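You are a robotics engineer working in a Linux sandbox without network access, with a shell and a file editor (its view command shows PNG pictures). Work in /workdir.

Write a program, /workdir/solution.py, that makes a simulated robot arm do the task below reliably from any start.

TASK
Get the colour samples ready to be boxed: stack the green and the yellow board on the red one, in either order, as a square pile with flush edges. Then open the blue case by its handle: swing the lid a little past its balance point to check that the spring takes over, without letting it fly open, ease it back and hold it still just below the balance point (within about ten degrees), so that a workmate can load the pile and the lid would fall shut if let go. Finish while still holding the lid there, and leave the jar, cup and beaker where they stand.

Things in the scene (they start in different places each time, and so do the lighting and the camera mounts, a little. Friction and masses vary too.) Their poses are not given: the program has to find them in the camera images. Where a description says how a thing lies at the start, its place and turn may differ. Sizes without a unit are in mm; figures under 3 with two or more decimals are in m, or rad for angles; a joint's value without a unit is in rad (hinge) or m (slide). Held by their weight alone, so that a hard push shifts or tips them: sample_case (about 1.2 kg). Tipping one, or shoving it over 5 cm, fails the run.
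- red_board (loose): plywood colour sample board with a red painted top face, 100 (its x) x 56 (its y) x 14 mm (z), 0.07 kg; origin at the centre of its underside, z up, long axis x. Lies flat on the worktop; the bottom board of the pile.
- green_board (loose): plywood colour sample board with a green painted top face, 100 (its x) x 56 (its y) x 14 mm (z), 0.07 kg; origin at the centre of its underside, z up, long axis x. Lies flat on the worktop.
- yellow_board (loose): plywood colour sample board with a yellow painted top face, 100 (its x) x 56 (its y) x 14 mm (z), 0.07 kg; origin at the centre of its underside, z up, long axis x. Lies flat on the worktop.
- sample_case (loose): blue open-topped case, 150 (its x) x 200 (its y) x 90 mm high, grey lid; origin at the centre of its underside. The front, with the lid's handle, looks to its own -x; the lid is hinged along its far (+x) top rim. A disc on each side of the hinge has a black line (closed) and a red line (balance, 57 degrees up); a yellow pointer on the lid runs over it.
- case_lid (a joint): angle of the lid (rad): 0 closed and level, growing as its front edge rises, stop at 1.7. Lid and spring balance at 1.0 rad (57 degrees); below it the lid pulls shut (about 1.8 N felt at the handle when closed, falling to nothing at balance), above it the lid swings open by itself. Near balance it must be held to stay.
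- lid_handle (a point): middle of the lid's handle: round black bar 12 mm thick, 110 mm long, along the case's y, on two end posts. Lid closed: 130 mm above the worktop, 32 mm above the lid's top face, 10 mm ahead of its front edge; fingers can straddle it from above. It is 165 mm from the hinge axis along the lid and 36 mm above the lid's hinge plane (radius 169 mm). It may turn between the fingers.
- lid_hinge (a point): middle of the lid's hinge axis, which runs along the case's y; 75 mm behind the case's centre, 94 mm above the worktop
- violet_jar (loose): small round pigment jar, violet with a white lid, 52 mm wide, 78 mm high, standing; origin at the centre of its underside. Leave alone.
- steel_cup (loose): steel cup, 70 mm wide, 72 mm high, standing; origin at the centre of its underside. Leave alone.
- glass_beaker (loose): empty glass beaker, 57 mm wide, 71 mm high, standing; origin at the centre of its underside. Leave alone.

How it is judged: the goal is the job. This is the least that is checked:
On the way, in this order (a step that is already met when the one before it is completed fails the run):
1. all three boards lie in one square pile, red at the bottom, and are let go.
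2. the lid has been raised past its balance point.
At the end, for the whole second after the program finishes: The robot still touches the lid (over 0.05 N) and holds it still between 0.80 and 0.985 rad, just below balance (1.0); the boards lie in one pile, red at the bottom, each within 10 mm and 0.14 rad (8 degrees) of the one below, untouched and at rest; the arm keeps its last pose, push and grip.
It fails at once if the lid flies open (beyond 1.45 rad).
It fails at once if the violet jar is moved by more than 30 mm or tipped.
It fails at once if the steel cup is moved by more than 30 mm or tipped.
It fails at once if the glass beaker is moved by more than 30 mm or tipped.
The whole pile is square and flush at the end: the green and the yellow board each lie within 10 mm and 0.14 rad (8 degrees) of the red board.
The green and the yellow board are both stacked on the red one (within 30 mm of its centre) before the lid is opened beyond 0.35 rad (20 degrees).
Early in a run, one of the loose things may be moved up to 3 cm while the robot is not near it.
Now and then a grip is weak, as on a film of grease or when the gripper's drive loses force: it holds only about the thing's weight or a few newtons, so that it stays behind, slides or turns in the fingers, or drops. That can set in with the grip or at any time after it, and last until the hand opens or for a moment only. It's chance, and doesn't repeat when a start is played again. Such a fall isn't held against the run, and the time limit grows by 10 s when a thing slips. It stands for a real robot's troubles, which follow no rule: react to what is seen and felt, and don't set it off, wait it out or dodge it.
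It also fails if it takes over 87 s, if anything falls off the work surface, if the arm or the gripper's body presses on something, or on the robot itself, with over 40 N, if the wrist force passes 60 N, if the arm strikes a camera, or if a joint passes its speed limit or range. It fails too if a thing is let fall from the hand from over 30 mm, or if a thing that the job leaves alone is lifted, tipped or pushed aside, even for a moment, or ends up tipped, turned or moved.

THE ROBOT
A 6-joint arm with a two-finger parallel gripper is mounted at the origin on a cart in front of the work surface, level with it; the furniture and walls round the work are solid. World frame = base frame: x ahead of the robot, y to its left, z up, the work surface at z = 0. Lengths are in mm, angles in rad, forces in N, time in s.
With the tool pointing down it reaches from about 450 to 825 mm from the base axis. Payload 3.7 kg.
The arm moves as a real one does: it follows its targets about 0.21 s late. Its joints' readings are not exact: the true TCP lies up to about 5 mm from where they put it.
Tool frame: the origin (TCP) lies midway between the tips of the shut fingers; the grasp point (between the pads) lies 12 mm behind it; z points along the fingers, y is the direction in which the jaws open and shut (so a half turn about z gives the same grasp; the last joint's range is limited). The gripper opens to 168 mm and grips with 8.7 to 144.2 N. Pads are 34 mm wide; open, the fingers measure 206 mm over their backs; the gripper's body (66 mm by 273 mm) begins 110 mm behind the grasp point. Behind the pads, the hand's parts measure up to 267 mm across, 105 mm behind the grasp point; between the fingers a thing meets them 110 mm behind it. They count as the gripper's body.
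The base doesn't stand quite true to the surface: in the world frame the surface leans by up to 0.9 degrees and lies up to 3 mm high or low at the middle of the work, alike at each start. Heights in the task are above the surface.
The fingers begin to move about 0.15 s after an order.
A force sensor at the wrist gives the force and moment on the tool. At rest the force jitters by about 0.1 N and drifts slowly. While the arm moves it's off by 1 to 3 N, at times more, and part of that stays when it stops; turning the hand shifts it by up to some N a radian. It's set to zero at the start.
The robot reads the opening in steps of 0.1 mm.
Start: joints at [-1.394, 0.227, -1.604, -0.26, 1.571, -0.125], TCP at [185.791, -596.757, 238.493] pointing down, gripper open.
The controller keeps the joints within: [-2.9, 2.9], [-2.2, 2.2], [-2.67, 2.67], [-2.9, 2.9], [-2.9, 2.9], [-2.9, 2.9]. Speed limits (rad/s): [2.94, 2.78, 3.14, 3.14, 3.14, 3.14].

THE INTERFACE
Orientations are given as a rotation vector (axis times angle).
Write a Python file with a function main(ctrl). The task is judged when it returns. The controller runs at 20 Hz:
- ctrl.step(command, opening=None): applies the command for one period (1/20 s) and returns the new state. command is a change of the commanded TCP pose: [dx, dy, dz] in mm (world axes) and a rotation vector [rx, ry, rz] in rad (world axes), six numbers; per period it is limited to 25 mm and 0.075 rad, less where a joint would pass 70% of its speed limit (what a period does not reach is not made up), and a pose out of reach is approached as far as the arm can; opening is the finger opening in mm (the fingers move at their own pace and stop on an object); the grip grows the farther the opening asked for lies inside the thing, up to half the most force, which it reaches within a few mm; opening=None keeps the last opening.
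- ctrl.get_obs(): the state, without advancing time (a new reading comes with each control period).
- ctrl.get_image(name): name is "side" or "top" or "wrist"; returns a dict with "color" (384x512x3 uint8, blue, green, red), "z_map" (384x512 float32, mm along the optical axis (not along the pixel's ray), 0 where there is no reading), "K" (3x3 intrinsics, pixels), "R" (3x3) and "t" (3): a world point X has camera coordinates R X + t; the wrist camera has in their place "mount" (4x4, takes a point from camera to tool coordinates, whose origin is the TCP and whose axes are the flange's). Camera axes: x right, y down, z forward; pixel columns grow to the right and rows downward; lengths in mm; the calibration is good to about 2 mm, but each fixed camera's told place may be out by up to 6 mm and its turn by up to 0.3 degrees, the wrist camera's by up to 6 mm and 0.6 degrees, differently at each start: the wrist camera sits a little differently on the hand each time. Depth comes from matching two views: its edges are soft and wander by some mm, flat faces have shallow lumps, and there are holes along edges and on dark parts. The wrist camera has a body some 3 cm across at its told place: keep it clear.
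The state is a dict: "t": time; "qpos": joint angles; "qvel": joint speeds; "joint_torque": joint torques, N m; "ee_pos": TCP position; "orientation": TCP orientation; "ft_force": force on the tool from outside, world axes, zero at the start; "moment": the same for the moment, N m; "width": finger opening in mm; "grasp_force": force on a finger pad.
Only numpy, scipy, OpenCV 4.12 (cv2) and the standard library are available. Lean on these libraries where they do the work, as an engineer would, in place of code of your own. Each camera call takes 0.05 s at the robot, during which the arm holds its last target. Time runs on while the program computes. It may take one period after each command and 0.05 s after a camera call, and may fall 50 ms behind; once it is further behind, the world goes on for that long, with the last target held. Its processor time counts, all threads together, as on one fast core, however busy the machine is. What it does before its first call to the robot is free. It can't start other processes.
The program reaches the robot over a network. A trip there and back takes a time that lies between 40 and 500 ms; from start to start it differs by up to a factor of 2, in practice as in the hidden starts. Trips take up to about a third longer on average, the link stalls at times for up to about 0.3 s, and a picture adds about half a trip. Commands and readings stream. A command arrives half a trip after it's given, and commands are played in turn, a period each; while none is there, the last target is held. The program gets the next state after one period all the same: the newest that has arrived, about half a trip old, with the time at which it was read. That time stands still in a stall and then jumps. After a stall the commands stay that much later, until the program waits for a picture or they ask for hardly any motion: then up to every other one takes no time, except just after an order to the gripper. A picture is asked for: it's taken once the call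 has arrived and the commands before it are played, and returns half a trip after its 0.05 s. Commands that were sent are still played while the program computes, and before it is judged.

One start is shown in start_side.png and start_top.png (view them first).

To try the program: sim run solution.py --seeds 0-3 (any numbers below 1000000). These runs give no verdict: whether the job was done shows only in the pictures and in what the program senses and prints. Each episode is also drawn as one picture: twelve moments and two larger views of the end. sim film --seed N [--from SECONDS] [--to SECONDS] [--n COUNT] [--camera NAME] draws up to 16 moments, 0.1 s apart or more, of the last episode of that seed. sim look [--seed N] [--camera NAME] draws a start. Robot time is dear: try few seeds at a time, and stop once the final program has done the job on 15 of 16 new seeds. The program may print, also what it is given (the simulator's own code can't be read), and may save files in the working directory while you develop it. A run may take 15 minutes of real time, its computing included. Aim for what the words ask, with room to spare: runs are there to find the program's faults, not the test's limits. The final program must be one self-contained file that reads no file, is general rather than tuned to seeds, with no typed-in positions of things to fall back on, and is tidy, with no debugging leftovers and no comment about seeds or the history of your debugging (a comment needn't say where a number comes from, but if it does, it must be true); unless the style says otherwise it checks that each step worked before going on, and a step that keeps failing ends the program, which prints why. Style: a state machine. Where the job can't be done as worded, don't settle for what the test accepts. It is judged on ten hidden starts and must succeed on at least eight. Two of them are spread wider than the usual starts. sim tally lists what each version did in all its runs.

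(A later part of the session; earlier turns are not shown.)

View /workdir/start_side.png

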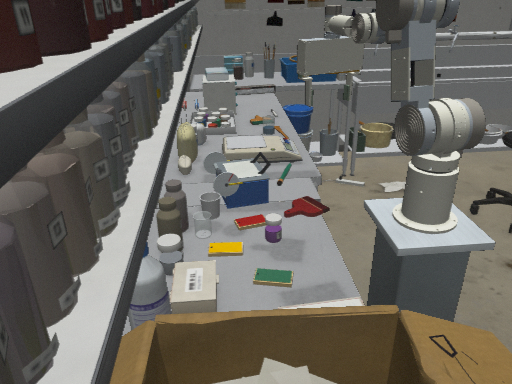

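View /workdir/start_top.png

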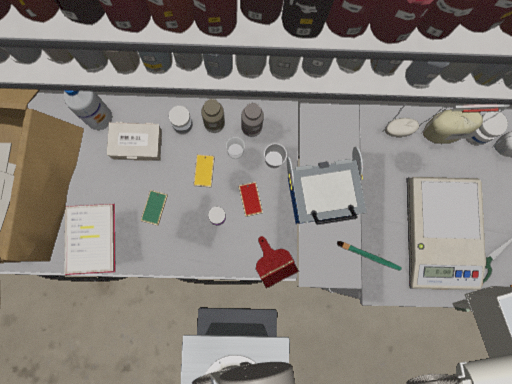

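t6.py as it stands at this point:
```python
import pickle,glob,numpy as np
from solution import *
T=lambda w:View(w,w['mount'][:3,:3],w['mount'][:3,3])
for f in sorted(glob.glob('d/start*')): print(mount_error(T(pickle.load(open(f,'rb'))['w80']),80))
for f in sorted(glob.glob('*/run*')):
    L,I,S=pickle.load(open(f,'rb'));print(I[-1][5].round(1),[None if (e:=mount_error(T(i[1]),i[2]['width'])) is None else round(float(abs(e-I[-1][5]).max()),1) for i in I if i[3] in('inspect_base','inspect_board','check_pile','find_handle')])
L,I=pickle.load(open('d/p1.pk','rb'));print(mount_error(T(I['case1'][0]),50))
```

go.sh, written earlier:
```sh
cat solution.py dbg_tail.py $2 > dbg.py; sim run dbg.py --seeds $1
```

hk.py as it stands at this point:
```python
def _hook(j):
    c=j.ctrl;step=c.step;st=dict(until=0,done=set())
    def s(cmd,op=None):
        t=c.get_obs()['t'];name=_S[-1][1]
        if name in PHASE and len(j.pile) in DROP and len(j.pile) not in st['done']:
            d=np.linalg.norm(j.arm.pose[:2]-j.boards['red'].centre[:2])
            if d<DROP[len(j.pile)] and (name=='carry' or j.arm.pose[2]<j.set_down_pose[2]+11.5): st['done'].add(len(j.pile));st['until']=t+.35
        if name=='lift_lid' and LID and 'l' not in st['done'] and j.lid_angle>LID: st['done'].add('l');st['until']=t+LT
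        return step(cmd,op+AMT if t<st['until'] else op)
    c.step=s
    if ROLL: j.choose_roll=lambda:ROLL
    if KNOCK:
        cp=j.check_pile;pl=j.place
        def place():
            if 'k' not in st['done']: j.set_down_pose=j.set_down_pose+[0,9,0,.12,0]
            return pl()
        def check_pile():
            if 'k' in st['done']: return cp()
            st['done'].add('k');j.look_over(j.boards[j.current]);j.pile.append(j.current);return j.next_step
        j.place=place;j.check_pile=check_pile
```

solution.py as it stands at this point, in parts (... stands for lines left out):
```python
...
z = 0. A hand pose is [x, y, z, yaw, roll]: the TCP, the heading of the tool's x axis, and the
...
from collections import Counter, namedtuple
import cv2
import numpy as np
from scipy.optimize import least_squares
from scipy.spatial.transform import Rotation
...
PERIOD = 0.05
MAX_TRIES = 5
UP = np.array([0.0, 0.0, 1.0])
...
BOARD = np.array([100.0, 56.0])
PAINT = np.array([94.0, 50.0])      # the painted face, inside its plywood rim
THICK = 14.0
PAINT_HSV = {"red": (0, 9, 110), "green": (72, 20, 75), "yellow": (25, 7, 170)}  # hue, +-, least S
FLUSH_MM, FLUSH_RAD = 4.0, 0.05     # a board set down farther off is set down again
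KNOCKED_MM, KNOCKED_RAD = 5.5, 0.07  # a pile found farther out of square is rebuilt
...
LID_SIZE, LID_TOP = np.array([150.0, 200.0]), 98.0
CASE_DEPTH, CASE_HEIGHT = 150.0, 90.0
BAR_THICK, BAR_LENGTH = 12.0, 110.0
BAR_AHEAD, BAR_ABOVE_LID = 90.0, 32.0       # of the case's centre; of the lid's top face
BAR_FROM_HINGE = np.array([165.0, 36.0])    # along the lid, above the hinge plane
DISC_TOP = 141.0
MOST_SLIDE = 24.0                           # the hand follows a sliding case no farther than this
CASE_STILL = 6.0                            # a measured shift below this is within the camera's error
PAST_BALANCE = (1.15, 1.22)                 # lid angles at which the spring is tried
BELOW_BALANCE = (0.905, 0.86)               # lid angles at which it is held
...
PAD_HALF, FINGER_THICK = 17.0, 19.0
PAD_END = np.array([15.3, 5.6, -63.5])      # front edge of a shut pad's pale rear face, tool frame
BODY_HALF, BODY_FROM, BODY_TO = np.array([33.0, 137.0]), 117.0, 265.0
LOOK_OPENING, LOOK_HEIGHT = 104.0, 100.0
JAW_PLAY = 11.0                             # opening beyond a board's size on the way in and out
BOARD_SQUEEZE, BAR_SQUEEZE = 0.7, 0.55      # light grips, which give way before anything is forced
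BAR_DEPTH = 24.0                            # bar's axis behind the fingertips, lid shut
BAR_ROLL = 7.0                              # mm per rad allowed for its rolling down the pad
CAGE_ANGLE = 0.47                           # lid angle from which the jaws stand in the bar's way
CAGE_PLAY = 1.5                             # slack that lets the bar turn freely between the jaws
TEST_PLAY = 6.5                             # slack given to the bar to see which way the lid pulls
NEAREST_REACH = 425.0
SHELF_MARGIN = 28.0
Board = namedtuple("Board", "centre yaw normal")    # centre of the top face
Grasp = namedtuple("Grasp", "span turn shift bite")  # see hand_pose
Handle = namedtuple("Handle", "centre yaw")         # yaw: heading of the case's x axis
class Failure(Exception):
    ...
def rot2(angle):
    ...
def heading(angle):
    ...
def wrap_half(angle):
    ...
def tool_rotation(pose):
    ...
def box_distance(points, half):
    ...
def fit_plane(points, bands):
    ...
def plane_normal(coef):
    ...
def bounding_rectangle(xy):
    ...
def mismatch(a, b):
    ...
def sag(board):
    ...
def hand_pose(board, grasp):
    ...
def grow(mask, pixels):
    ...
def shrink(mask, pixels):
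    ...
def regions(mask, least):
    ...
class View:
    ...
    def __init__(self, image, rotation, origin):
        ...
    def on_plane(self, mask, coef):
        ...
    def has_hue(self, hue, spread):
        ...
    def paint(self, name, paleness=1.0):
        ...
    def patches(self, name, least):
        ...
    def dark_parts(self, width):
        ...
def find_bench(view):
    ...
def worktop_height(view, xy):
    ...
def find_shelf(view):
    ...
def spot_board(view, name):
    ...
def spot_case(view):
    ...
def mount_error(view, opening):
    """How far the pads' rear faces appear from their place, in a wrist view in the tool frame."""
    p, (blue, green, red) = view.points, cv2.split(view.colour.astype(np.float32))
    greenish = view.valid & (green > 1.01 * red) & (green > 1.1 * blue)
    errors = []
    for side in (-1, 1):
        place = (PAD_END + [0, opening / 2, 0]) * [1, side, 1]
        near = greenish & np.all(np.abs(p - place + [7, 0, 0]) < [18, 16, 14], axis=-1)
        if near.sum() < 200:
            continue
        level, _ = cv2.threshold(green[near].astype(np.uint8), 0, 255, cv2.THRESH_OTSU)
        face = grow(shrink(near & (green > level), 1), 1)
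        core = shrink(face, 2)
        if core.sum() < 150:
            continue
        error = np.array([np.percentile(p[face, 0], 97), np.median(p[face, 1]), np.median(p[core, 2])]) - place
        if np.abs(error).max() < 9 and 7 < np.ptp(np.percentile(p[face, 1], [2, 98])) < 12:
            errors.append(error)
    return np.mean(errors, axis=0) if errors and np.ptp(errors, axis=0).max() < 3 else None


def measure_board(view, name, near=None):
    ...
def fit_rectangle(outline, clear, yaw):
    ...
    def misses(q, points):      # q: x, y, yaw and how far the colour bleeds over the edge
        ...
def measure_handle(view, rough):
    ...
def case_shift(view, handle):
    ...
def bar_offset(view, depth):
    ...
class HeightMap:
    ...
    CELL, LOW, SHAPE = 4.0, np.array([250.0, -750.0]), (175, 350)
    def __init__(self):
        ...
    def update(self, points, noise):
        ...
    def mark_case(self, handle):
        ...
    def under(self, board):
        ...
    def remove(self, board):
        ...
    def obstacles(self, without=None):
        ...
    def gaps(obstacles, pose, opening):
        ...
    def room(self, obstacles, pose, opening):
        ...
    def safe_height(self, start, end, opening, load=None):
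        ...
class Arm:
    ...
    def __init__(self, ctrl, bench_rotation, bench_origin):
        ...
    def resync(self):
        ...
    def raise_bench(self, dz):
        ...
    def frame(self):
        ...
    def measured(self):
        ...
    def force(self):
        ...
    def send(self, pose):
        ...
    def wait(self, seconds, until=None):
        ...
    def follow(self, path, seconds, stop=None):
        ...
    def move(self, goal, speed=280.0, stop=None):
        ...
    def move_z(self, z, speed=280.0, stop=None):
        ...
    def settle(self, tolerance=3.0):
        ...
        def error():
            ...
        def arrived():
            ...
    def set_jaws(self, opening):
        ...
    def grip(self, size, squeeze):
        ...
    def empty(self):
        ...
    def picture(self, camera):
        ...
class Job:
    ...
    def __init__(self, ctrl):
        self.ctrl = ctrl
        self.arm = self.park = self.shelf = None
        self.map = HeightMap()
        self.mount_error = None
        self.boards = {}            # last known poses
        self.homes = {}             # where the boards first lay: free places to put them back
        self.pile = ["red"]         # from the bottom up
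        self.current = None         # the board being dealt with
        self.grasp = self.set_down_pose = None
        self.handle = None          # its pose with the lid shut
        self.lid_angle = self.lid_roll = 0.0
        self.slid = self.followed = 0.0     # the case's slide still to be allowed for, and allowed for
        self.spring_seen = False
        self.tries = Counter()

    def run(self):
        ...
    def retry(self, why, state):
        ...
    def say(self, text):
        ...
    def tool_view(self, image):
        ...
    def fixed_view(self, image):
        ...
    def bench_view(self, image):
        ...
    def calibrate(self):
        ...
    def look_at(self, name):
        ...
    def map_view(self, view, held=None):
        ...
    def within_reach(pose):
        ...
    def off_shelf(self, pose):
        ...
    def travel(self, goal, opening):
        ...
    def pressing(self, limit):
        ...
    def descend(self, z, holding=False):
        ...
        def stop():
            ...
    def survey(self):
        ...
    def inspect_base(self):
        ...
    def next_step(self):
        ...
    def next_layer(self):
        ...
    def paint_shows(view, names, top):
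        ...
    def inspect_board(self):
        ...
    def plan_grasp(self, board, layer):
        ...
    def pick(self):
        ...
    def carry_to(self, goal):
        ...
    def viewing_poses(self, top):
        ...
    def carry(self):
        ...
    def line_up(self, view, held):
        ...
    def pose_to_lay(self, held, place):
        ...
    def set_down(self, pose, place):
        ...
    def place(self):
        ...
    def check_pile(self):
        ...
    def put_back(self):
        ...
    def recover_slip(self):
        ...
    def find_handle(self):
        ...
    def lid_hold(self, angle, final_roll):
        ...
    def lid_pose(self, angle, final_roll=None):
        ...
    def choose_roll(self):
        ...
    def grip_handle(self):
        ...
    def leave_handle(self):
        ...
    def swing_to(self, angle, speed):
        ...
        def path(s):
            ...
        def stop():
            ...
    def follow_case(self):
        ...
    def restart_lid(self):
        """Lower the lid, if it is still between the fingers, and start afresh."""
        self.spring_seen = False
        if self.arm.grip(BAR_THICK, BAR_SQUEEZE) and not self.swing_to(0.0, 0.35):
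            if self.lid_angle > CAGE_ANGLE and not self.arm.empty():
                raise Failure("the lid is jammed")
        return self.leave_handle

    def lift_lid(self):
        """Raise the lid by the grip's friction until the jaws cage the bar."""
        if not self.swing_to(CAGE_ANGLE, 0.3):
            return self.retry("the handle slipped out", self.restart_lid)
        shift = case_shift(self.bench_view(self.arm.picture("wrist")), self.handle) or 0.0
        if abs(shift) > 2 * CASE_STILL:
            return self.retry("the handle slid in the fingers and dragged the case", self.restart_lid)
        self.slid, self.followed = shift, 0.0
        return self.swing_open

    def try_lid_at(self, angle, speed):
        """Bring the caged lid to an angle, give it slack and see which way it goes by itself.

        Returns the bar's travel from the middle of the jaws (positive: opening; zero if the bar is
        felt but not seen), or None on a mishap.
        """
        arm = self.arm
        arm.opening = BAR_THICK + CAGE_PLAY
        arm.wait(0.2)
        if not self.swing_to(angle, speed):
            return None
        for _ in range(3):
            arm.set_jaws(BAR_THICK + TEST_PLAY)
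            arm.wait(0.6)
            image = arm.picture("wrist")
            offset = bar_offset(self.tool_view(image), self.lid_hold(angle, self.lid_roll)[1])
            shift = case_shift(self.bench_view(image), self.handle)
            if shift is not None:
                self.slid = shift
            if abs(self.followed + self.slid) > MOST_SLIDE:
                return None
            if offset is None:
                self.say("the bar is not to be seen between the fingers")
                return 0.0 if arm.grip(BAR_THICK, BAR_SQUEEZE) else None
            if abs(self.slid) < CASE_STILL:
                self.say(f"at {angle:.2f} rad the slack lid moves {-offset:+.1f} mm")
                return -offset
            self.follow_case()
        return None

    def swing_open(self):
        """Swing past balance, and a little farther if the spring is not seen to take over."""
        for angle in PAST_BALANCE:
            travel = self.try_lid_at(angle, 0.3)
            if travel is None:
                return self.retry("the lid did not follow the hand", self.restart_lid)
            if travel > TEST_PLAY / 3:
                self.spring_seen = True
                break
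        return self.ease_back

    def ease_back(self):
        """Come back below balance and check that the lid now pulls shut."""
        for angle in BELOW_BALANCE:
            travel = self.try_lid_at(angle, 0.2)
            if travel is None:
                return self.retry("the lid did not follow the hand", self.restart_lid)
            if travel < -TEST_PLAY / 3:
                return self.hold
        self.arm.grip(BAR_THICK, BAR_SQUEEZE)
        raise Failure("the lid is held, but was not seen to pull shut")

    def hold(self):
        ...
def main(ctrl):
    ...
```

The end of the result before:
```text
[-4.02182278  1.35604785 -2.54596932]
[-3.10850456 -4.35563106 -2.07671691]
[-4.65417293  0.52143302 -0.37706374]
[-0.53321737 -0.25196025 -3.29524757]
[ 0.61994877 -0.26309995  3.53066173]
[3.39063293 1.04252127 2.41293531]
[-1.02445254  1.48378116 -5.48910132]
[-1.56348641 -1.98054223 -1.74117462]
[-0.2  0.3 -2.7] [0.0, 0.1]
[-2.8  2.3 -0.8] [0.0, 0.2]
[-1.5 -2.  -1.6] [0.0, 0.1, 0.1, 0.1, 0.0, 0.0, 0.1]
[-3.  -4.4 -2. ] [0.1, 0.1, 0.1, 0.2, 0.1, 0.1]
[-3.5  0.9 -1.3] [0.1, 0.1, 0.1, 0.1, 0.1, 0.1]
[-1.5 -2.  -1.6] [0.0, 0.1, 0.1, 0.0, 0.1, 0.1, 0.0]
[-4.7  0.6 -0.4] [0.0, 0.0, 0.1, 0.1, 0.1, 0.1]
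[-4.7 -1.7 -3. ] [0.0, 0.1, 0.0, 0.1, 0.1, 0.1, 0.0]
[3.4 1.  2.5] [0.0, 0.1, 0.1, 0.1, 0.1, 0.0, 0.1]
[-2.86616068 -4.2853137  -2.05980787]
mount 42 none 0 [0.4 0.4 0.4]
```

```bash
cd /workdir; sed -i 's/greenish = view.valid & (green > 1.01 \* red) & (green > 1.1 \* blue)/greenish = view.valid \& (green > 1.08 * np.sqrt(red * blue))/' solution.py; python3 t6.py; python3 t4.py | head -1; awk 'length>120' solution.py; python3 -m pyflakes solution.py 2>&1 | head; sim run solution.py --seeds 200-207 | grep -v printed:
```

```text
[-4.03763172  1.33959674 -2.55629262]
[-3.09757488 -4.37836545 -2.08308779]
[-4.65367806  0.50244222 -0.37786947]
[-0.5431699  -0.26468306 -3.29465976]
[ 0.61994877 -0.26309995  3.53066173]
[3.38881272 1.02563297 2.40763322]
[-1.00731557  1.4602541  -5.48192047]
[-1.56348641 -1.98054223 -1.74117462]
[-0.2  0.3 -2.7] [0.0, 0.1]
[-2.8  2.3 -0.8] [0.0, 0.2]
[-1.5 -2.  -1.6] [0.0, 0.1, 0.1, 0.1, 0.0, 0.0, 0.1]
[-3.  -4.4 -2. ] [0.1, 0.0, 0.0, 0.2, 0.1, 0.1]
[-3.5  0.9 -1.3] [0.1, 0.1, 0.1, 0.1, 0.1, 0.1]
[-1.5 -2.  -1.6] [0.0, 0.1, 0.1, 0.0, 0.1, 0.1, 0.0]
[-4.7  0.6 -0.4] [0.0, 0.0, 0.1, 0.1, 0.1, 0.1]
[-4.7 -1.7 -3. ] [0.0, 0.1, 0.0, 0.1, 0.1, 0.1, 0.1]
[3.4 1.  2.5] [0.0, 0.1, 0.1, 0.1, 0.1, 0.0, 0.1]
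[-2.86683003 -4.30141781 -2.06385296]
mount 42 none 0 [0.4 0.4 0.4]
seed 200: ran (52.96 s, 0.67 s of it while the program computed)
  peaks (forces smoothed over 0.04 s; joint_speed as a share of its limit): {'wrist_N': 5.12, 'joint_speed': 0.31}
     18.5 s: the yellow board lies on the pile, 0.2 mm and 0.1 degrees off
     32.6 s: the green board lies on the pile, 0.4 mm and 0.0 degrees off
     47.1 s: at 1.15 rad the slack lid moves +3.0 mm
     50.4 s: at 0.91 rad the slack lid moves -3.2 mm
     51.6 s: done: the boards are stacked and the lid is held at 0.91 rad
seed 201: ran (54.28 s, 0.65 s of it while the program computed)
  peaks (forces smoothed over 0.04 s; joint_speed as a share of its limit): {'wrist_N': 3.87, 'joint_speed': 0.46}
     17.6 s: the yellow board lies on the pile, 0.8 mm and 0.0 degrees off
     30.7 s: the green board lies on the pile, 0.9 mm and 0.2 degrees off
     45.5 s: at 1.15 rad the slack lid moves +2.0 mm
     47.9 s: at 1.22 rad the slack lid moves +2.0 mm
     51.7 s: at 0.91 rad the slack lid moves -4.0 mm
    stopped: the lid is held below balance, but the spring was not seen to take over beyond it
seed 202: ran (55.23 s, 0.73 s of it while the program computed)
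  peaks (forces smoothed over 0.04 s; joint_speed as a share of its limit): {'wrist_N': 4.57, 'joint_speed': 0.47}
     17.9 s: the yellow board lies on the pile, 0.6 mm and 0.0 degrees off
     32.3 s: the green board lies on the pile, 0.8 mm and 0.1 degrees off
     36.2 s: the case has moved; trying again
     49.2 s: at 1.15 rad the slack lid moves +3.0 mm
     52.6 s: at 0.91 rad the slack lid moves -3.2 mm
     53.8 s: done: the boards are stacked and the lid is held at 0.91 rad
seed 203: ran (54.6 s, 0.68 s of it while the program computed)
  peaks (forces smoothed over 0.04 s; joint_speed as a share of its limit): {'wrist_N': 5.04, 'joint_speed': 0.48}
     18.0 s: the green board lies on the pile, 0.3 mm and 0.0 degrees off
     33.2 s: the yellow board lies on the pile, 0.2 mm and 0.2 degrees off
     48.6 s: at 1.15 rad the slack lid moves +3.2 mm
     52.0 s: at 0.91 rad the slack lid moves -3.0 mm
     53.2 s: done: the boards are stacked and the lid is held at 0.91 rad
seed 204: ran (54.09 s, 0.72 s of it while the program computed)
  peaks (forces smoothed over 0.04 s; joint_speed as a share of its limit): {'wrist_N': 5.18, 'joint_speed': 0.31}
     19.8 s: the yellow board lies on the pile, 0.6 mm and 0.3 degrees off
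     33.4 s: the green board lies on the pile, 0.4 mm and 0.1 degrees off
     48.1 s: at 1.15 rad the slack lid moves +3.0 mm
     51.5 s: at 0.91 rad the slack lid moves -3.2 mm
     52.7 s: done: the boards are stacked and the lid is held at 0.91 rad
seed 205: ran (56.63 s, 0.67 s of it while the program computed)
  peaks (forces smoothed over 0.04 s; joint_speed as a share of its limit): {'wrist_N': 3.96, 'joint_speed': 0.3}
     18.6 s: the yellow board lies on the pile, 0.9 mm and 0.1 degrees off
     33.0 s: the green board lies on the pile, 0.7 mm and 0.1 degrees off
     36.8 s: the case has moved; trying again
     50.5 s: at 1.15 rad the slack lid moves +2.8 mm
     53.9 s: at 0.91 rad the slack lid moves -3.5 mm
     55.2 s: done: the boards are stacked and the lid is held at 0.91 rad
seed 206: ran (50.48 s, 0.58 s of it while the program computed)
  peaks (forces smoothed over 0.04 s; joint_speed as a share of its limit): {'wrist_N': 4.86, 'joint_speed': 0.3}
     16.8 s: the yellow board lies on the pile, 0.5 mm and 0.3 degrees off
     30.5 s: the green board lies on the pile, 0.3 mm and 0.3 degrees off
     44.6 s: at 1.15 rad the slack lid moves +3.0 mm
     47.9 s: at 0.91 rad the slack lid moves -3.2 mm
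     49.1 s: done: the boards are stacked and the lid is held at 0.91 rad
seed 207: ran (52.13 s, 0.66 s of it while the program computed)
  peaks (forces smoothed over 0.04 s; joint_speed as a share of its limit): {'wrist_N': 4.07, 'joint_speed': 0.33}
     18.0 s: the green board lies on the pile, 0.3 mm and 0.1 degrees off
     32.2 s: the yellow board lies on the pile, 0.2 mm and 0.1 degrees off
     46.1 s: at 1.15 rad the slack lid moves +2.8 mm
     49.5 s: at 0.91 rad the slack lid moves -3.5 mm
     50.7 s: done: the boards are stacked and the lid is held at 0.91 rad
seed 200 drawn, picture: /workdir/pics/film_53_200.png
seed 201 drawn, picture: /workdir/pics/film_53_201.png
seed 202 drawn, picture: /workdir/pics/film_53_202.png
seed 203 drawn, picture: /workdir/pics/film_53_203.png
seed 204 drawn, picture: /workdir/pics/film_53_204.png
seed 205 drawn, picture: /workdir/pics/film_53_205.png
seed 206 drawn, picture: /workdir/pics/film_53_206.png
seed 207 drawn, picture: /workdir/pics/film_53_207.png
8 run
```

```bash
cd /workdir; python3 - <<'E'
s=open('solution.py').read()
def rep(a,b):
    global s
    assert s.count(a)==1,a
    s=s.replace(a,b)
rep('''        shift = case_shift(self.bench_view(self.arm.picture("wrist")), self.handle) or 0.0
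''','''        image = self.arm.picture("wrist")
        self.jaw_middle = bar_offset(self.tool_view(image), self.lid_hold(CAGE_ANGLE, self.lid_roll)[1]) or 0.0
        shift = case_shift(self.bench_view(image), self.handle) or 0.0
''')
rep("        self.spring_seen = False\n        self.tries","        self.jaw_middle = 0.0       # where the camera sees the gripped bar, across the jaws\n        self.spring_seen = False\n        self.tries")
rep('''                self.say(f"at {angle:.2f} rad the slack lid moves {-offset:+.1f} mm")
                return -offset
''','''                travel = self.jaw_middle - offset
                self.say(f"at {angle:.2f} rad the slack lid moves {travel:+.1f} mm")
                return travel
''')
s=s.replace("TEST_PLAY / 3","TEST_PLAY / 4")
open('solution.py','w').write(s)
import pickle,glob,numpy as np
from solution import *
for f in sorted(glob.glob('old/run*')):
    L,I,S=pickle.load(open(f,'rb'));print([bar_offset(View(i[1],i[1]['mount'][:3,:3],i[1]['mount'][:3,3]-i[5]),19 if i[3]=='lift_lid' else 14) for i in I if i[3] in('lift_lid','swing_open','ease_back','hold')])
import cv2
cv2.imwrite('m.png',np.vstack([np.hstack([cv2.resize(cv2.imread(f'pics/film_53_{k}.png')[675:],None,fx=.8,fy=.8) for k in(j,j+1)]) for j in range(200,208,2)]))
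E
```

View /workdir/m.png

```text
[np.float64(0.0), np.float64(-2.25), np.float64(3.5), np.float64(0.5)]
[np.float64(0.25), np.float64(-3.25), np.float64(2.75), np.float64(-0.75)]
[np.float64(-0.75), np.float64(-3.25), np.float64(3.0), np.float64(-0.5)]
[np.float64(0.0), np.float64(-2.25), np.float64(-2.5), np.float64(-1.5)]
[np.float64(0.0), np.float64(-3.0), np.float64(3.0), np.float64(0.25)]
[np.float64(1.0), np.float64(-2.5), np.float64(-2.75), np.float64(3.25), np.float64(0.0)]
[np.float64(0.5), np.float64(-2.5), np.float64(3.75), np.float64(0.25)]
```

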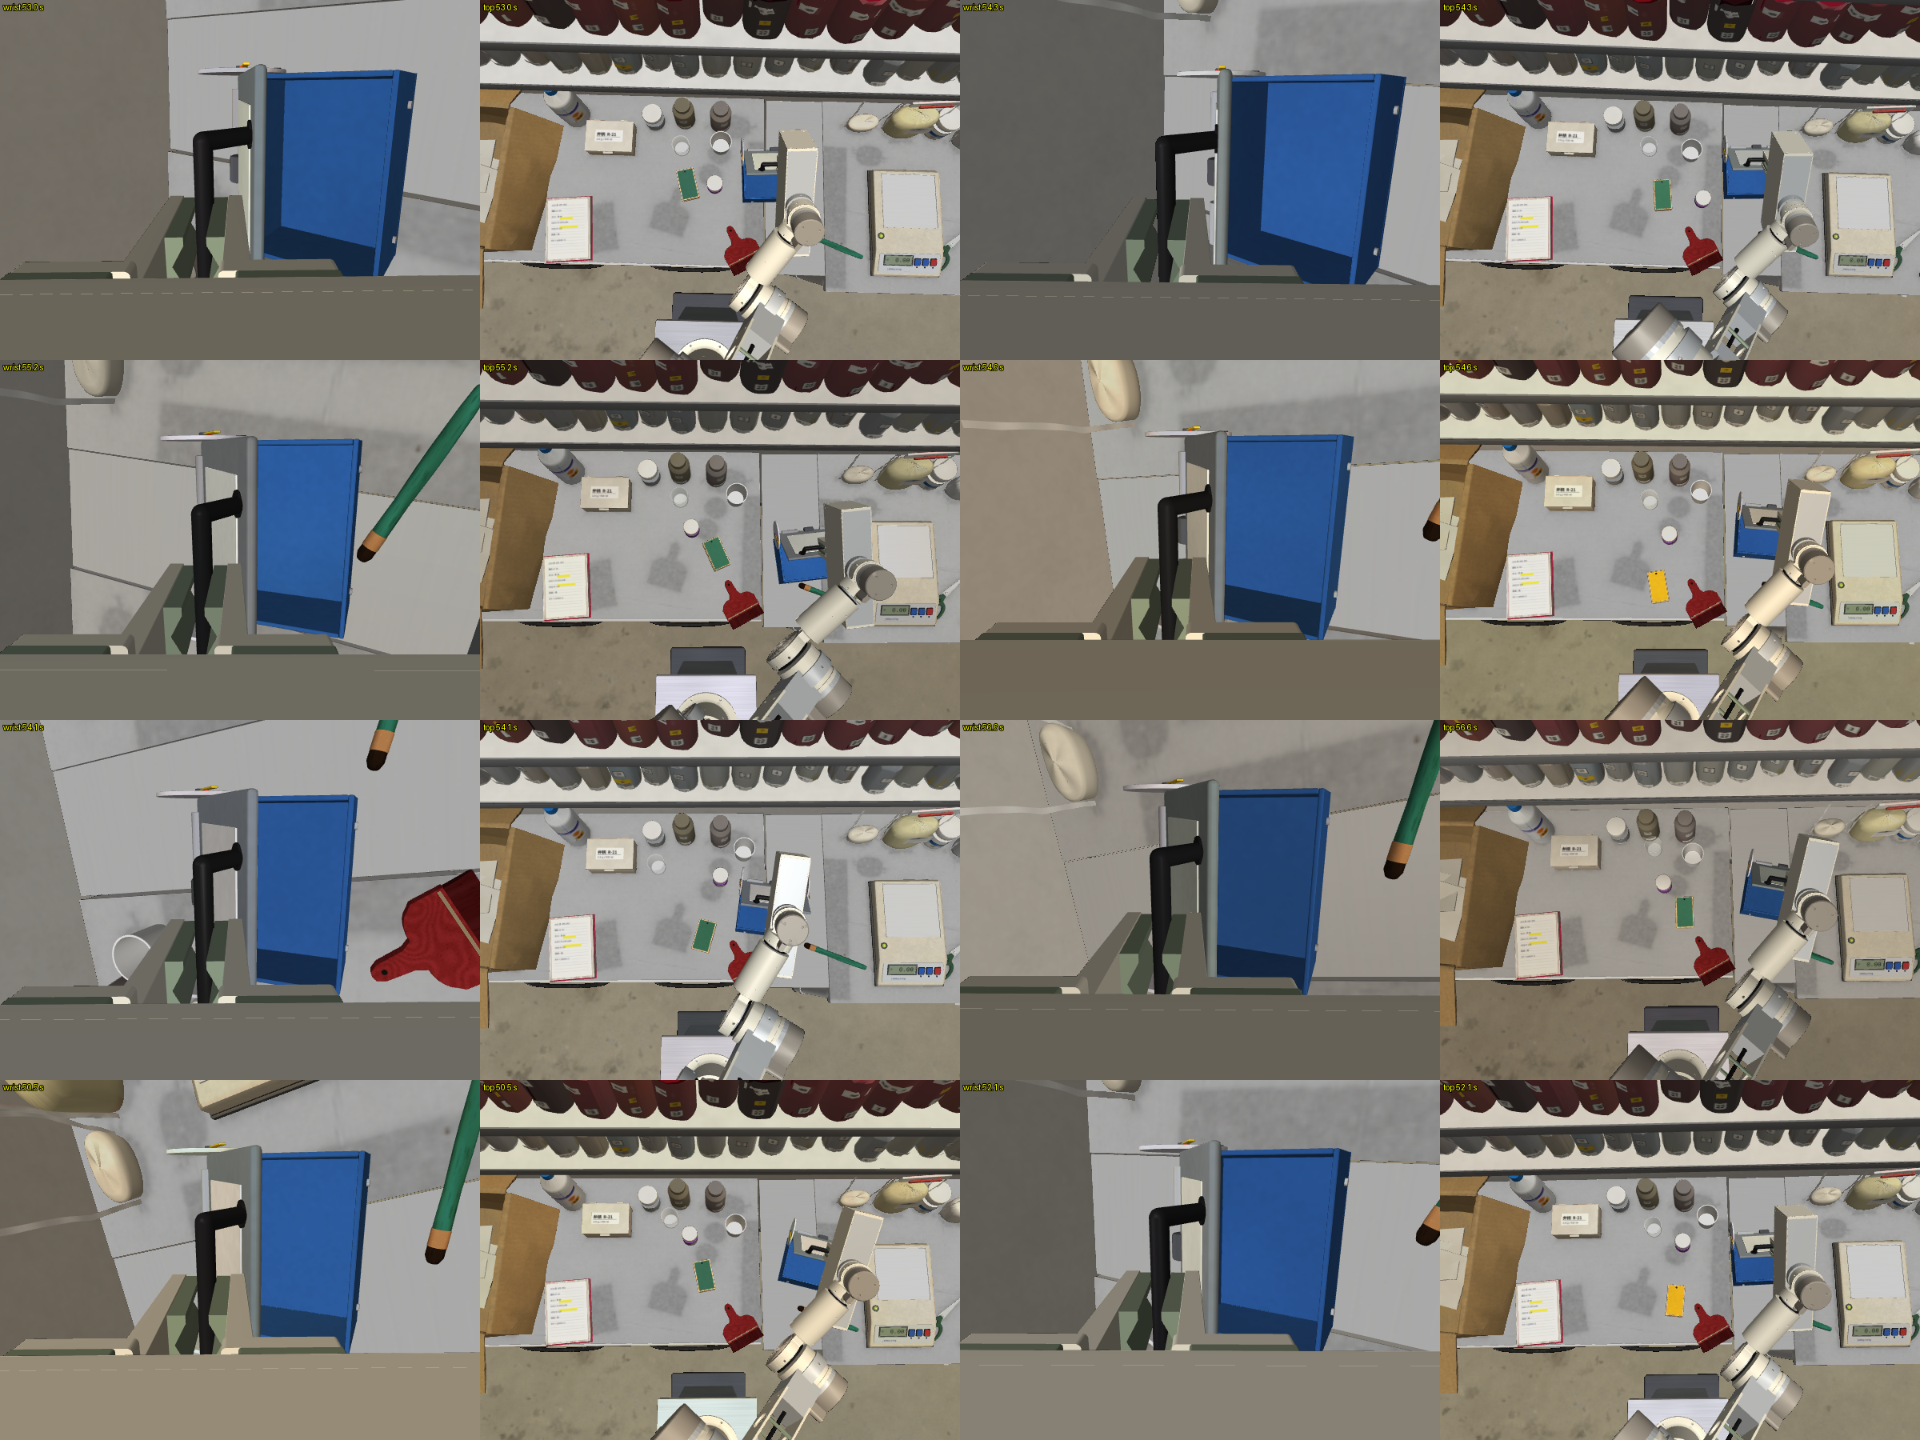

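```bash
cd /workdir; sed -i 's/j.look_over(j.boards\[j.current\])/j.look_at(j.current)/; s/def place():/def place():\n            if "k" not in st["done"]:\n                nl=j.next_layer;j.next_layer=lambda:nl()._replace(centre=nl().centre+[0,9,0]);r=pl();j.next_layer=nl;return r/' hk.py
(echo "DROP={};LID=0;LT=0;AMT=0;ROLL=0;KNOCK=1;PHASE=[]"; cat hk.py) > h.py; sh go.sh 12 h.py; sed -n '62,/^class Job/p' solution.py
```

```text
seed 12: ran (77.51 s, 0.97 s of it while the program computed)
  peaks (forces smoothed over 0.04 s; joint_speed as a share of its limit): {'wrist_N': 4.67, 'joint_speed': 0.31}
    d/run_ff6b41.pk
       grasp [56.   0.   0.   9.5] [541. 143.  14.] 55.918 23.7
       grasp [56.   0.   0.   9.6] [517. 257.  14.] 55.918 23.7
     25.4 s: the pile is out of square; trying again
       grasp [56.   0.   0.   9.7] [523.  57.  28.] 55.918 23.6
     43.1 s: the green board lies on the pile, 0.1 mm and 0.1 degrees off
       grasp [56.   0.   0.   9.5] [516. 257.  14.] 55.918 23.7
     56.8 s: the yellow board lies on the pile, 0.1 mm and 0.1 degrees off
       handle [ 483.8 -205.7  133.6] -0.08 0.35
       case shift 2.7 lift_lid
       case shift 2.4 swing_open
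     71.1 s: at 1.15 rad the slack lid moves +3.0 mm
       case shift 3.1 ease_back
     74.6 s: at 0.91 rad the slack lid moves -3.2 mm
     75.8 s: done: the boards are stacked and the lid is held at 0.91 rad
       lid slope 0.909 (n=1946) off 1.9
    survey@0.0 inspect_base@0.2 next_step@4.1 inspect_board@4.1 pick@5.8 carry@9.6 place@11.8 check_pile@15.6 next_step@17.3 inspect_board@17.3 pick@19.3 carry@23.1 put_back@25.4 inspect_board@29.8 pick@32.3 carry@35.9 place@37.8 check_pile@41.4 next_step@43.1 inspect_board@43.1 pick@45.1 carry@48.9 place@51.4 check_pile@55.1 next_step@56.8 find_handle@56.8 grip_handle@60.2 lift_lid@64.0 swing_open@66.5 ease_back@71.1 hold@74.6
seed 12 drawn, picture: /workdir/pics/film_54_12.png
1 run
    """The job cannot go on."""


# ---------------------------------------------------------------- geometry

def rot2(angle):
    c, s = np.cos(angle), np.sin(angle)
    return np.array([[c, -s], [s, c]])


def heading(angle):
    return np.array([np.cos(angle), np.sin(angle)])


def wrap_half(angle):
    """The angle, give or take half turns, that is nearest to zero."""
    return (angle + np.pi / 2) % np.pi - np.pi / 2


def tool_rotation(pose):
    return Rotation.from_euler("ZX", [pose[3], np.pi + pose[4]])


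def box_distance(points, half):
    """Signed distance of 2-D points from a rectangle centred on the origin."""
    d = np.abs(points) - half
    return np.linalg.norm(np.maximum(d, 0), axis=-1) + np.minimum(d.max(axis=-1), 0)


def fit_plane(points, bands):
    """Coefficients of z = a x + b y + c, refitted to the points within each band in turn."""
    a = np.c_[points[:, :2], np.ones(len(points))]
    coef = np.array([0.0, 0.0, np.median(points[:, 2])])
    for band in bands:
        near = np.abs(points[:, 2] - a @ coef) < band
        if near.sum() > 10:
            coef = np.linalg.lstsq(a[near], points[near, 2], rcond=None)[0]
    return coef


def plane_normal(coef):
    n = np.array([-coef[0], -coef[1], 1.0])
    return n / np.linalg.norm(n)


def bounding_rectangle(xy):
    """Centre, (long, short) sides and heading of the long side of the least rectangle round xy."""
    centre, (a, b), degrees = cv2.minAreaRect(xy.astype(np.float32))
    yaw = np.radians(degrees) + (np.pi / 2 if a < b else 0.0)
    return np.array(centre), np.array([max(a, b), min(a, b)]), wrap_half(yaw)


def mismatch(a, b):
    """How far two boards are from lying square on each other: (mm, rad)."""
    return np.linalg.norm(a.centre[:2] - b.centre[:2]), abs(wrap_half(a.yaw - b.yaw))


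def sag(board):
    """How far a board's lowest corner is below where it would be if the board were level."""
    return np.abs(board.normal[:2] @ rot2(board.yaw)) @ BOARD / 2


def hand_pose(board, grasp):
    """The hand on a board: turned and shifted from its middle, the fingertips `bite` below its top."""
    yaw = board.yaw + grasp.turn
    return np.r_[board.centre[:2] + grasp.shift * heading(yaw), max(board.centre[2] - grasp.bite, 3.5), yaw, 0]


# ---------------------------------------------------------------- pictures

def grow(mask, pixels):
    return cv2.dilate(mask.astype(np.uint8), np.ones((2 * pixels + 1,) * 2, np.uint8)) > 0


def shrink(mask, pixels):
    return ~grow(~mask, pixels)


def regions(mask, least):
    """Masks of the connected regions with at least so many pixels, the largest first."""
    count, labels, stats, _ = cv2.connectedComponentsWithStats(mask.astype(np.uint8), connectivity=4)
    areas = stats[:, cv2.CC_STAT_AREA]
    return [labels == i for i in sorted(range(1, count), key=lambda i: -areas[i]) if areas[i] >= least]


class View:
    """A picture with a ray and a 3-D point for every pixel, given the camera's pose in some frame."""

    def __init__(self, image, rotation, origin):
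        k = image["K"]
        self.depth = image["z_map"]
        v, u = np.indices(self.depth.shape, dtype=np.float32)
        rays = np.dstack([(u - k[0, 2]) / k[0, 0], (v - k[1, 2]) / k[1, 1], np.ones_like(u)])
        self.rays = (rays.reshape(-1, 3) @ rotation.T).reshape(rays.shape)
        self.origin = origin
        self.points = origin + self.rays * self.depth[..., None]
        self.valid = self.depth > 0
        self.border = np.ones_like(self.valid)
        self.border[3:-3, 3:-3] = False
        self.colour = cv2.GaussianBlur(image["color"], (3, 3), 0)
        self.hsv = cv2.cvtColor(self.colour, cv2.COLOR_BGR2HSV)

    def on_plane(self, mask, coef):
        """Where the masked pixels' rays meet the plane z = a x + b y + c."""
        rays, n = self.rays[mask], np.array([-coef[0], -coef[1], 1.0])
        return self.origin + rays * ((coef[2] - n @ self.origin) / (rays @ n))[:, None]

    def has_hue(self, hue, spread):
        return np.abs((self.hsv[..., 0].astype(np.int16) - hue + 90) % 180 - 90) <= spread

    def paint(self, name, paleness=1.0):
        hue, spread, saturation = PAINT_HSV[name]
        return self.has_hue(hue, spread) & (self.hsv[..., 1] >= saturation * paleness) & (self.hsv[..., 2] >= 40)

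    def patches(self, name, least):
        """Regions of a board's paint: as it looks in a clear picture, then as under glare or a smudge."""
        yield from regions(self.paint(name), least)
        chroma = np.ptp(self.colour, axis=2) * self.has_hue(*PAINT_HSV[name][:2])
        strongest = cv2.dilate(chroma, np.ones((13, 13), np.uint8))
        yield from regions((chroma > 0.62 * strongest) & (chroma > 12), least)
        yield from regions(self.paint(name, 0.7), least)

    def dark_parts(self, width):
        """Colourless things up to `width` pixels wide that are darker than what lies round them."""
        value = self.hsv[..., 2]
        around = cv2.morphologyEx(value, cv2.MORPH_CLOSE, np.ones((width, width), np.uint8)).astype(float)
        darkest = cv2.erode(value, np.ones((9, 9), np.uint8))
        return (value < 0.85 * around) & (value < (around + darkest) / 2) & (np.ptp(self.colour, axis=2) < 22)


def find_bench(view):
    """Rotation and origin of the bench frame, from an overhead view in the world frame."""
    p = view.points[view.valid][::5]
    p = p[(p[:, 0] > 350) & (p[:, 0] < 825) & (np.abs(p[:, 1]) < 500) & (np.abs(p[:, 2]) < 30)]
    coef = fit_plane(p, (15, 8, 5, 4))
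    return Rotation.align_vectors([plane_normal(coef)], [UP])[0], np.array([0, 0, coef[2]])


def worktop_height(view, xy):
    """Height of the worktop at a place, from what a wrist view shows of it nearby."""
    p = view.points[view.valid][::7] - [*xy, 0]
    p = p[(np.hypot(p[:, 0], p[:, 1]) < 170) & (np.abs(p[:, 2]) < 25)]
    if len(p) < 500:
        return 0.0
    return fit_plane(p[p[:, 2] < np.percentile(p[:, 2], 30) + 6], (5, 2.5))[2]


def find_shelf(view):
    """Front edge (x) and underside (z) of what overhangs the far side of the bench."""
    p = view.points[view.valid]
    p = p[(p[:, 0] > 600) & (np.abs(p[:, 1]) < 450) & (p[:, 2] > 330) & (p[:, 2] < 560)]
    if len(p) < 200:
        return np.inf, np.inf
    front = np.percentile(p[:, 0], 2)
    return front, np.percentile(p[p[:, 0] < front + 20, 2], 10) - 20


def spot_board(view, name):
    """Rough pose of a board in a fixed camera's view: the patch of its paint that best has its size."""
    best, least = None, 30.0
    for region in view.patches(name, 150):
        heights = view.points[region & view.valid, 2]
        if len(heights) == 0 or not -5 < np.median(heights) < 4 * THICK:
            continue
        z = THICK * max(1, round(np.median(heights) / THICK))
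        centre, size, yaw = bounding_rectangle(view.on_plane(region, (0, 0, z))[:, :2])
        misfit = np.abs(size - PAINT).sum()
        if misfit < least and np.hypot(*centre) < 900:
            best, least = Board(np.r_[centre, z], yaw, UP), misfit
    return best


def spot_case(view):
    """Rough pose of the handle in an overhead view, from the outline of the shut lid."""
    z = view.points[..., 2]
    level = view.valid & (z > LID_TOP - 13) & (z < DISC_TOP)
    level = grow(shrink(shrink(grow(level, 1), 1), 7), 7)
    best, least = None, 60.0
    for region in regions(level, 1500):
        centre, size, across = bounding_rectangle(view.on_plane(region, (0, 0, LID_TOP))[:, :2])
        misfit = np.abs(size - LID_SIZE[::-1]).sum()
        if misfit < least and np.hypot(*centre) < 950:
            yaw = wrap_half(across + np.pi / 2)
            best = Handle(np.r_[centre - BAR_AHEAD * heading(yaw), LID_TOP + BAR_ABOVE_LID], yaw)
            least = misfit
    return best


def mount_error(view, opening):
    """How far the pads' rear faces appear from their place, in a wrist view in the tool frame."""
    p, (blue, green, red) = view.points, cv2.split(view.colour.astype(np.float32))
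    greenish = view.valid & (green > 1.08 * np.sqrt(red * blue))
    errors = []
    for side in (-1, 1):
        place = (PAD_END + [0, opening / 2, 0]) * [1, side, 1]
        near = greenish & np.all(np.abs(p - place + [7, 0, 0]) < [18, 16, 14], axis=-1)
        if near.sum() < 200:
            continue
        level, _ = cv2.threshold(green[near].astype(np.uint8), 0, 255, cv2.THRESH_OTSU)
        face = grow(shrink(near & (green > level), 1), 1)
        core = shrink(face, 2)
        if core.sum() < 150:
            continue
        error = np.array([np.percentile(p[face, 0], 97), np.median(p[face, 1]), np.median(p[core, 2])]) - place
        if np.abs(error).max() < 9 and 7 < np.ptp(np.percentile(p[face, 1], [2, 98])) < 12:
            errors.append(error)
    return np.mean(errors, axis=0) if errors and np.ptp(errors, axis=0).max() < 3 else None


def measure_board(view, name, near=None):
    """Pose of a board in a wrist view: a rectangle fitted to the unhidden edges of its paint.

    Without `near`, a pose to start from, most of the board has to be in sight.
    """
    nearest = cv2.erode(np.where(view.valid, view.depth, np.float32(1e4)), np.ones((13, 13), np.uint8))
    for region in view.patches(name, 500):
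        core = shrink(region, 5) & view.valid
        if core.sum() < 100:
            continue
        plane = fit_plane(view.points[core][::3], (25, 6, 2.5))
        if near is not None:
            plane = np.array([0, 0, np.median(view.points[core, 2])])
        outline = max(cv2.findContours(region.astype(np.uint8), cv2.RETR_EXTERNAL, cv2.CHAIN_APPROX_NONE)[0],
                      key=len)[:, 0]
        outline = (outline[:, 1], outline[:, 0])
        edge = view.on_plane(outline, plane)
        edge_depth = (edge[:, 2] - view.origin[2]) / view.rays[outline][:, 2]
        clear = (nearest[outline] > edge_depth - 12) & ~view.border[outline]

        normal, middle = plane_normal(plane), edge.mean(axis=0)
        lean = Rotation.align_vectors([normal], [UP])[0]
        flat = lean.inv().apply(edge - middle)[:, :2]
        centre, size, yaw = bounding_rectangle(flat)
        if size[0] > PAINT[0] + 10 or size[1] > PAINT[1] + 10 or clear.sum() < 60:
            continue
        if near is not None:
            yaw = near.yaw + wrap_half(2 * (yaw - near.yaw)) / 2
        elif size[0] < 0.7 * PAINT[0]:
            continue
        fit = fit_rectangle(flat, clear, yaw)
        if fit is not None:
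            axis = lean.apply(np.r_[heading(fit[2]), 0])
            return Board(middle + lean.apply([fit[0], fit[1], 0]), wrap_half(np.arctan2(axis[1], axis[0])), normal)
    return None


def fit_rectangle(outline, clear, yaw):
    """(x, y, yaw) of the painted face, or None if the clear part of its outline doesn't fix it."""
    def misses(q, points):      # q: x, y, yaw and how far the colour bleeds over the edge
        return box_distance((points - q[:2]) @ rot2(q[2]), PAINT / 2 + q[3])

    local, points = outline @ rot2(yaw), outline[clear]
    low, high = local.min(axis=0) + PAINT / 2, local.max(axis=0) - PAINT / 2
    starts = [np.r_[rot2(yaw) @ [x, y], yaw, 0] for x in (low[0], high[0]) for y in (low[1], high[1])]
    start = min(starts, key=lambda q: np.minimum(np.abs(misses(q, points)), 3).sum())
    q = least_squares(lambda q: np.r_[misses(q, points), q[3]], start, loss="soft_l1", f_scale=0.5,
                      x_scale=[1, 1, 0.02, 1], max_nfev=25).x
    on_edge = np.abs(misses(q, points)) < 1.5
    d = np.abs((points[on_edge] - q[:2]) @ rot2(q[2])) - PAINT / 2
    on_ends = int((d[:, 0] > d[:, 1]).sum())
    good = on_edge.mean() > 0.7 and min(on_ends, len(d) - on_ends) >= 20 and misses(q, outline).max() < 4
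    return q[:3] if good and abs(q[3]) < 2 else None


def measure_handle(view, rough):
    """Pose of the shut lid's handle in a wrist view: the middle line of the black bar."""
    p = view.points
    local = (p[..., :2] - rough.centre[:2]) @ rot2(rough.yaw)
    lid = view.valid & (box_distance(local - [BAR_AHEAD, 0], LID_SIZE / 2) < -15) & (np.abs(p[..., 2] - LID_TOP) < 15)
    if lid.sum() < 3000:
        return None
    height = np.median(p[lid, 2]) + BAR_ABOVE_LID
    raised = view.valid & (np.abs(p[..., 2] - height) < 14)
    black = regions(view.dark_parts(31) & grow(raised, 4), 250)
    if not black:
        return None
    xy = view.on_plane(np.any(black, axis=0), (0, 0, height))[:, :2]
    centre, yaw = rough.centre[:2], rough.yaw
    for reach in (50, 16, 10):
        local = (xy - centre) @ rot2(yaw)
        local = local[(np.abs(local[:, 0]) < reach) & (np.abs(local[:, 1]) < BAR_LENGTH)]
        if len(local) < 400:
            return None
        ends = np.percentile(local[:, 1], [0.5, 99.5])
        middle = local[np.abs(local[:, 1] - ends.mean()) < 38]
        if len(middle) < 250:
            return None
        dx, dy, x0, y0 = cv2.fitLine(middle.astype(np.float32), cv2.DIST_HUBER, 4, 0.01, 0.001).ravel()
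        centre = centre + rot2(yaw) @ [x0 + dx / dy * (ends.mean() - y0), ends.mean()]
        yaw -= np.arctan(dx / dy)
    fits = abs(ends[1] - ends[0] - BAR_LENGTH - 5) < 14 and abs(yaw - rough.yaw) < 0.3
    return Handle(np.r_[centre, height], yaw) if fits else None


def case_shift(view, handle):
    """How far the open case has slid along its x axis, from the outline of its blue front wall.

    None if that wall is not in the picture.
    """
    blue = grow(shrink(view.has_hue(107, 10) & (view.hsv[..., 1] > 70), 1), 1)
    foot = handle.centre[2] - BAR_ABOVE_LID - LID_TOP
    low, high = ((view.on_plane(blue, (0, 0, foot + z))[:, :2] - handle.centre[:2]) @ rot2(handle.yaw)
                 for z in (0, CASE_HEIGHT))
    # The wall's foot and rim both lie at or behind the outermost rays that meet the case.
    behind = np.maximum(low[:, 0], high[:, 0]) - (BAR_AHEAD - CASE_DEPTH / 2)
    front = (np.abs(low[:, 1]) < 85) & (np.abs(high[:, 1]) < 85) & (np.abs(behind) < 60)
    if front.sum() < 300 or (front & view.border[blue]).any():
        return None
    return np.sort(behind[front])[40]


def bar_offset(view, depth):
    """Where the bar lies across the jaws (tool y), in a wrist view in the tool frame."""
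    everywhere = np.ones(view.depth.shape, bool)
    p = view.on_plane(everywhere, (0, 0, -depth)).reshape(view.points.shape)
    window = (p[..., 0] > PAD_HALF + 7) & (p[..., 0] < 44) & (np.abs(p[..., 1]) < 22)
    value = view.hsv[..., 2]
    y, value = p[window, 1], value[window].astype(float)
    places = np.arange(-9, 9.1, 0.25)
    contrast = []
    for place in places:
        d = y - place
        inside = value[np.abs(d) < BAR_THICK / 2 - 1].mean()
        flanks = [value[(side * d > BAR_THICK / 2) & (side * d < BAR_THICK / 2 + 2)].mean() for side in (-1, 1)]
        contrast.append(np.sqrt(flanks[0] * flanks[1]) / (inside + 1))
    return places[np.argmax(contrast)] if max(contrast) > 1.25 else None


# ---------------------------------------------------------------- clearance

class HeightMap:
    """Height of whatever stands on the bench, and the room that leaves for the hand."""
    CELL, LOW, SHAPE = 4.0, np.array([250.0, -750.0]), (175, 350)

    def __init__(self):
        self.height = np.zeros(self.SHAPE)
        self.xy = self.LOW + self.CELL * (np.stack(np.indices(self.SHAPE), axis=-1) + 0.5)
        self.thin_parts = np.zeros((0, 3))

    def update(self, points, noise):
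        """Overwrite the cells in which points were seen."""
        cells = np.floor((points[:, :2] - self.LOW) / self.CELL).astype(int)
        keep = np.all((cells >= 0) & (cells < self.SHAPE), axis=1) & (points[:, 2] < 260)
        seen = np.full(self.SHAPE, -np.inf)
        np.maximum.at(seen, tuple(cells[keep].T), points[keep, 2])
        self.height = np.where(np.isfinite(seen), np.where(seen > noise, seen, 0.0), self.height)

    def mark_case(self, handle):
        """Add the handle and the hinge discs, which are too thin to show well in depth."""
        bar = [(0, y, handle.centre[2] + BAR_THICK / 2) for y in np.linspace(-60, 60, 13)]
        discs = [(BAR_FROM_HINGE[0] + x, y, DISC_TOP) for x in np.linspace(-40, 40, 9) for y in (-107, 107)]
        parts = np.array(bar + discs)
        self.thin_parts = np.c_[handle.centre[:2] + parts[:, :2] @ rot2(handle.yaw).T, parts[:, 2]]

    def under(self, board):
        return box_distance((self.xy - board.centre[:2]) @ rot2(board.yaw), BOARD / 2) < 6

    def remove(self, board):
        self.height[self.under(board) & (self.height < board.centre[2] + 20)] = 0

    def obstacles(self, without=None):
        there = self.height > 0
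        if without is not None:
            there &= ~(self.under(without) & (self.height < without.centre[2] + 20))
        return np.r_[np.c_[self.xy[there], self.height[there]], self.thin_parts]

    @staticmethod
    def gaps(obstacles, pose, opening):
        """For the obstacles near an upright hand: height, place in its frame, gap to fingers and body."""
        near = obstacles[np.abs(obstacles[:, :2] - pose[:2]).max(axis=1) < 165]
        local = (near[:, :2] - pose[:2]) @ rot2(pose[3])
        fingers = box_distance(np.abs(local) - [0, (opening + FINGER_THICK) / 2], [PAD_HALF, FINGER_THICK / 2])
        return near[:, 2], local, fingers, box_distance(local, BODY_HALF)

    def room(self, obstacles, pose, opening):
        """Least sideways gap between the hand and anything that reaches up to it."""
        z, _, fingers, body = self.gaps(obstacles, pose, opening)
        return min(fingers[z > pose[2] - 1].min(initial=99), body[z > pose[2] + BODY_FROM - 3].min(initial=99))

    def safe_height(self, start, end, opening, load=None):
        """Least TCP height for going straight between two poses; load: half sizes of what is held.

        The empty hand keeps a wide berth, since things may have been moved since they were mapped.
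        """
        obstacles, height = self.obstacles(), 0.0
        steps = 2 + int(np.linalg.norm(end[:2] - start[:2]) / 18 + abs(end[3] - start[3]) / 0.15)
        for pose in np.linspace(start, end, steps):
            z, local, fingers, body = self.gaps(obstacles, pose, opening)
            low = fingers < 35 if load is None else np.minimum(fingers, box_distance(local, load)) < 12
            tall = np.where(z > 2.6 * THICK, np.maximum(z, 80), z)   # thin rims read too low in depth
            height = max(height, tall[low].max(initial=0) + 18, z[body < 15].max(initial=0) + 15 - BODY_FROM)
        return height


# ---------------------------------------------------------------- motion

class Arm:
    """Streams smooth moves in the bench frame and keeps track of the commanded pose."""

    def __init__(self, ctrl, bench_rotation, bench_origin):
        self.ctrl, self.rotation, self.origin = ctrl, bench_rotation, bench_origin
        self.obs = ctrl.get_obs()
        self.opening = self.obs["width"]
        self.resync()

    def resync(self):
        """Take the measured pose for the commanded one."""
        self.sent = (np.array(self.obs["ee_pos"]), Rotation.from_rotvec(self.obs["orientation"]))
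        self.pose = self.measured()

    def raise_bench(self, dz):
        """Correct the bench's height; the arm stays where it is."""
        self.origin = self.origin + self.rotation.apply([0, 0, dz])
        self.pose = self.pose - [0, 0, dz, 0, 0]

    def frame(self):
        """Measured rotation and origin of the tool."""
        back = self.rotation.inv()
        return back * Rotation.from_rotvec(self.obs["orientation"]), back.apply(self.obs["ee_pos"] - self.origin)

    def measured(self):
        rotation, position = self.frame()
        yaw, _, roll = (rotation * Rotation.from_euler("X", np.pi)).as_euler("ZYX")
        return np.r_[position, yaw, roll]

    def force(self):
        return self.rotation.inv().apply(self.obs["ft_force"])

    def send(self, pose):
        position = self.origin + self.rotation.apply(pose[:3])
        rotation = self.rotation * tool_rotation(pose)
        command = np.r_[position - self.sent[0], (rotation * self.sent[1].inv()).as_rotvec()]
        self.obs = self.ctrl.step(command, self.opening)
        self.sent, self.pose = (position, rotation), np.array(pose, float)

    def wait(self, seconds, until=None):
        """Hold the pose; True as soon as `until` holds."""
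        for _ in range(round(seconds / PERIOD)):
            self.send(self.pose)
            if until is not None and until():
                return True
        return False

    def follow(self, path, seconds, stop=None):
        """Ease along path(0..1); False if `stop` ended it early."""
        for s in np.linspace(0, 1, int(np.ceil(seconds / PERIOD)) + 1)[1:]:
            self.send(path(s * s * (3 - 2 * s)))
            if stop is not None and stop():
                return False
        return True

    def move(self, goal, speed=280.0, stop=None):
        start, change = self.pose, np.asarray(goal) - self.pose
        distance, turn = np.linalg.norm(change[:3]), np.linalg.norm(change[3:])
        if distance < 0.05 and turn < 1e-3:
            return True
        seconds = max(distance / speed, turn / 0.9, np.sqrt(distance / 220), np.sqrt(turn), 0.15)
        return self.follow(lambda s: start + s * change, seconds, stop)

    def move_z(self, z, speed=280.0, stop=None):
        return self.move(np.r_[self.pose[:2], z, self.pose[3:]], speed, stop)

    def settle(self, tolerance=3.0):
        """Wait until the arm is at rest on its target."""
        def error():
            return np.linalg.norm(self.obs["ee_pos"] - self.sent[0])

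        def arrived():
            return error() < tolerance and np.abs(self.obs["qvel"]).max() < 0.012

        self.wait(0.2)
        if self.wait(1.2, arrived) or self.wait(1.0, lambda: error() < 5):
            return
        goal = self.pose
        self.resync()
        self.move(goal, speed=100.0)
        if not self.wait(1.5, lambda: error() < 5):
            raise Failure(f"the arm cannot reach {goal.round(1)}")

    def set_jaws(self, opening):
        self.opening = opening
        if not self.wait(2.0, lambda: abs(self.obs["width"] - opening) < 1.0):
            raise Failure(f"the fingers do not reach an opening of {opening:.0f} mm")

    def grip(self, size, squeeze):
        """Close on a thing of the given size; False if there is none between the fingers."""
        self.opening = size - squeeze
        self.wait(1.6, lambda: self.obs["grasp_force"] > 3 and self.obs["width"] < size + 1)
        self.wait(0.2)
        return not self.empty() and abs(self.obs["width"] - size) < 3

    def empty(self):
        return self.obs["grasp_force"] < 0.2 and self.obs["width"] < self.opening + 0.4

    def picture(self, camera):
        image = self.ctrl.get_image(camera)
        self.obs = self.ctrl.get_obs()
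        return image


# ---------------------------------------------------------------- the job

class Job:
```

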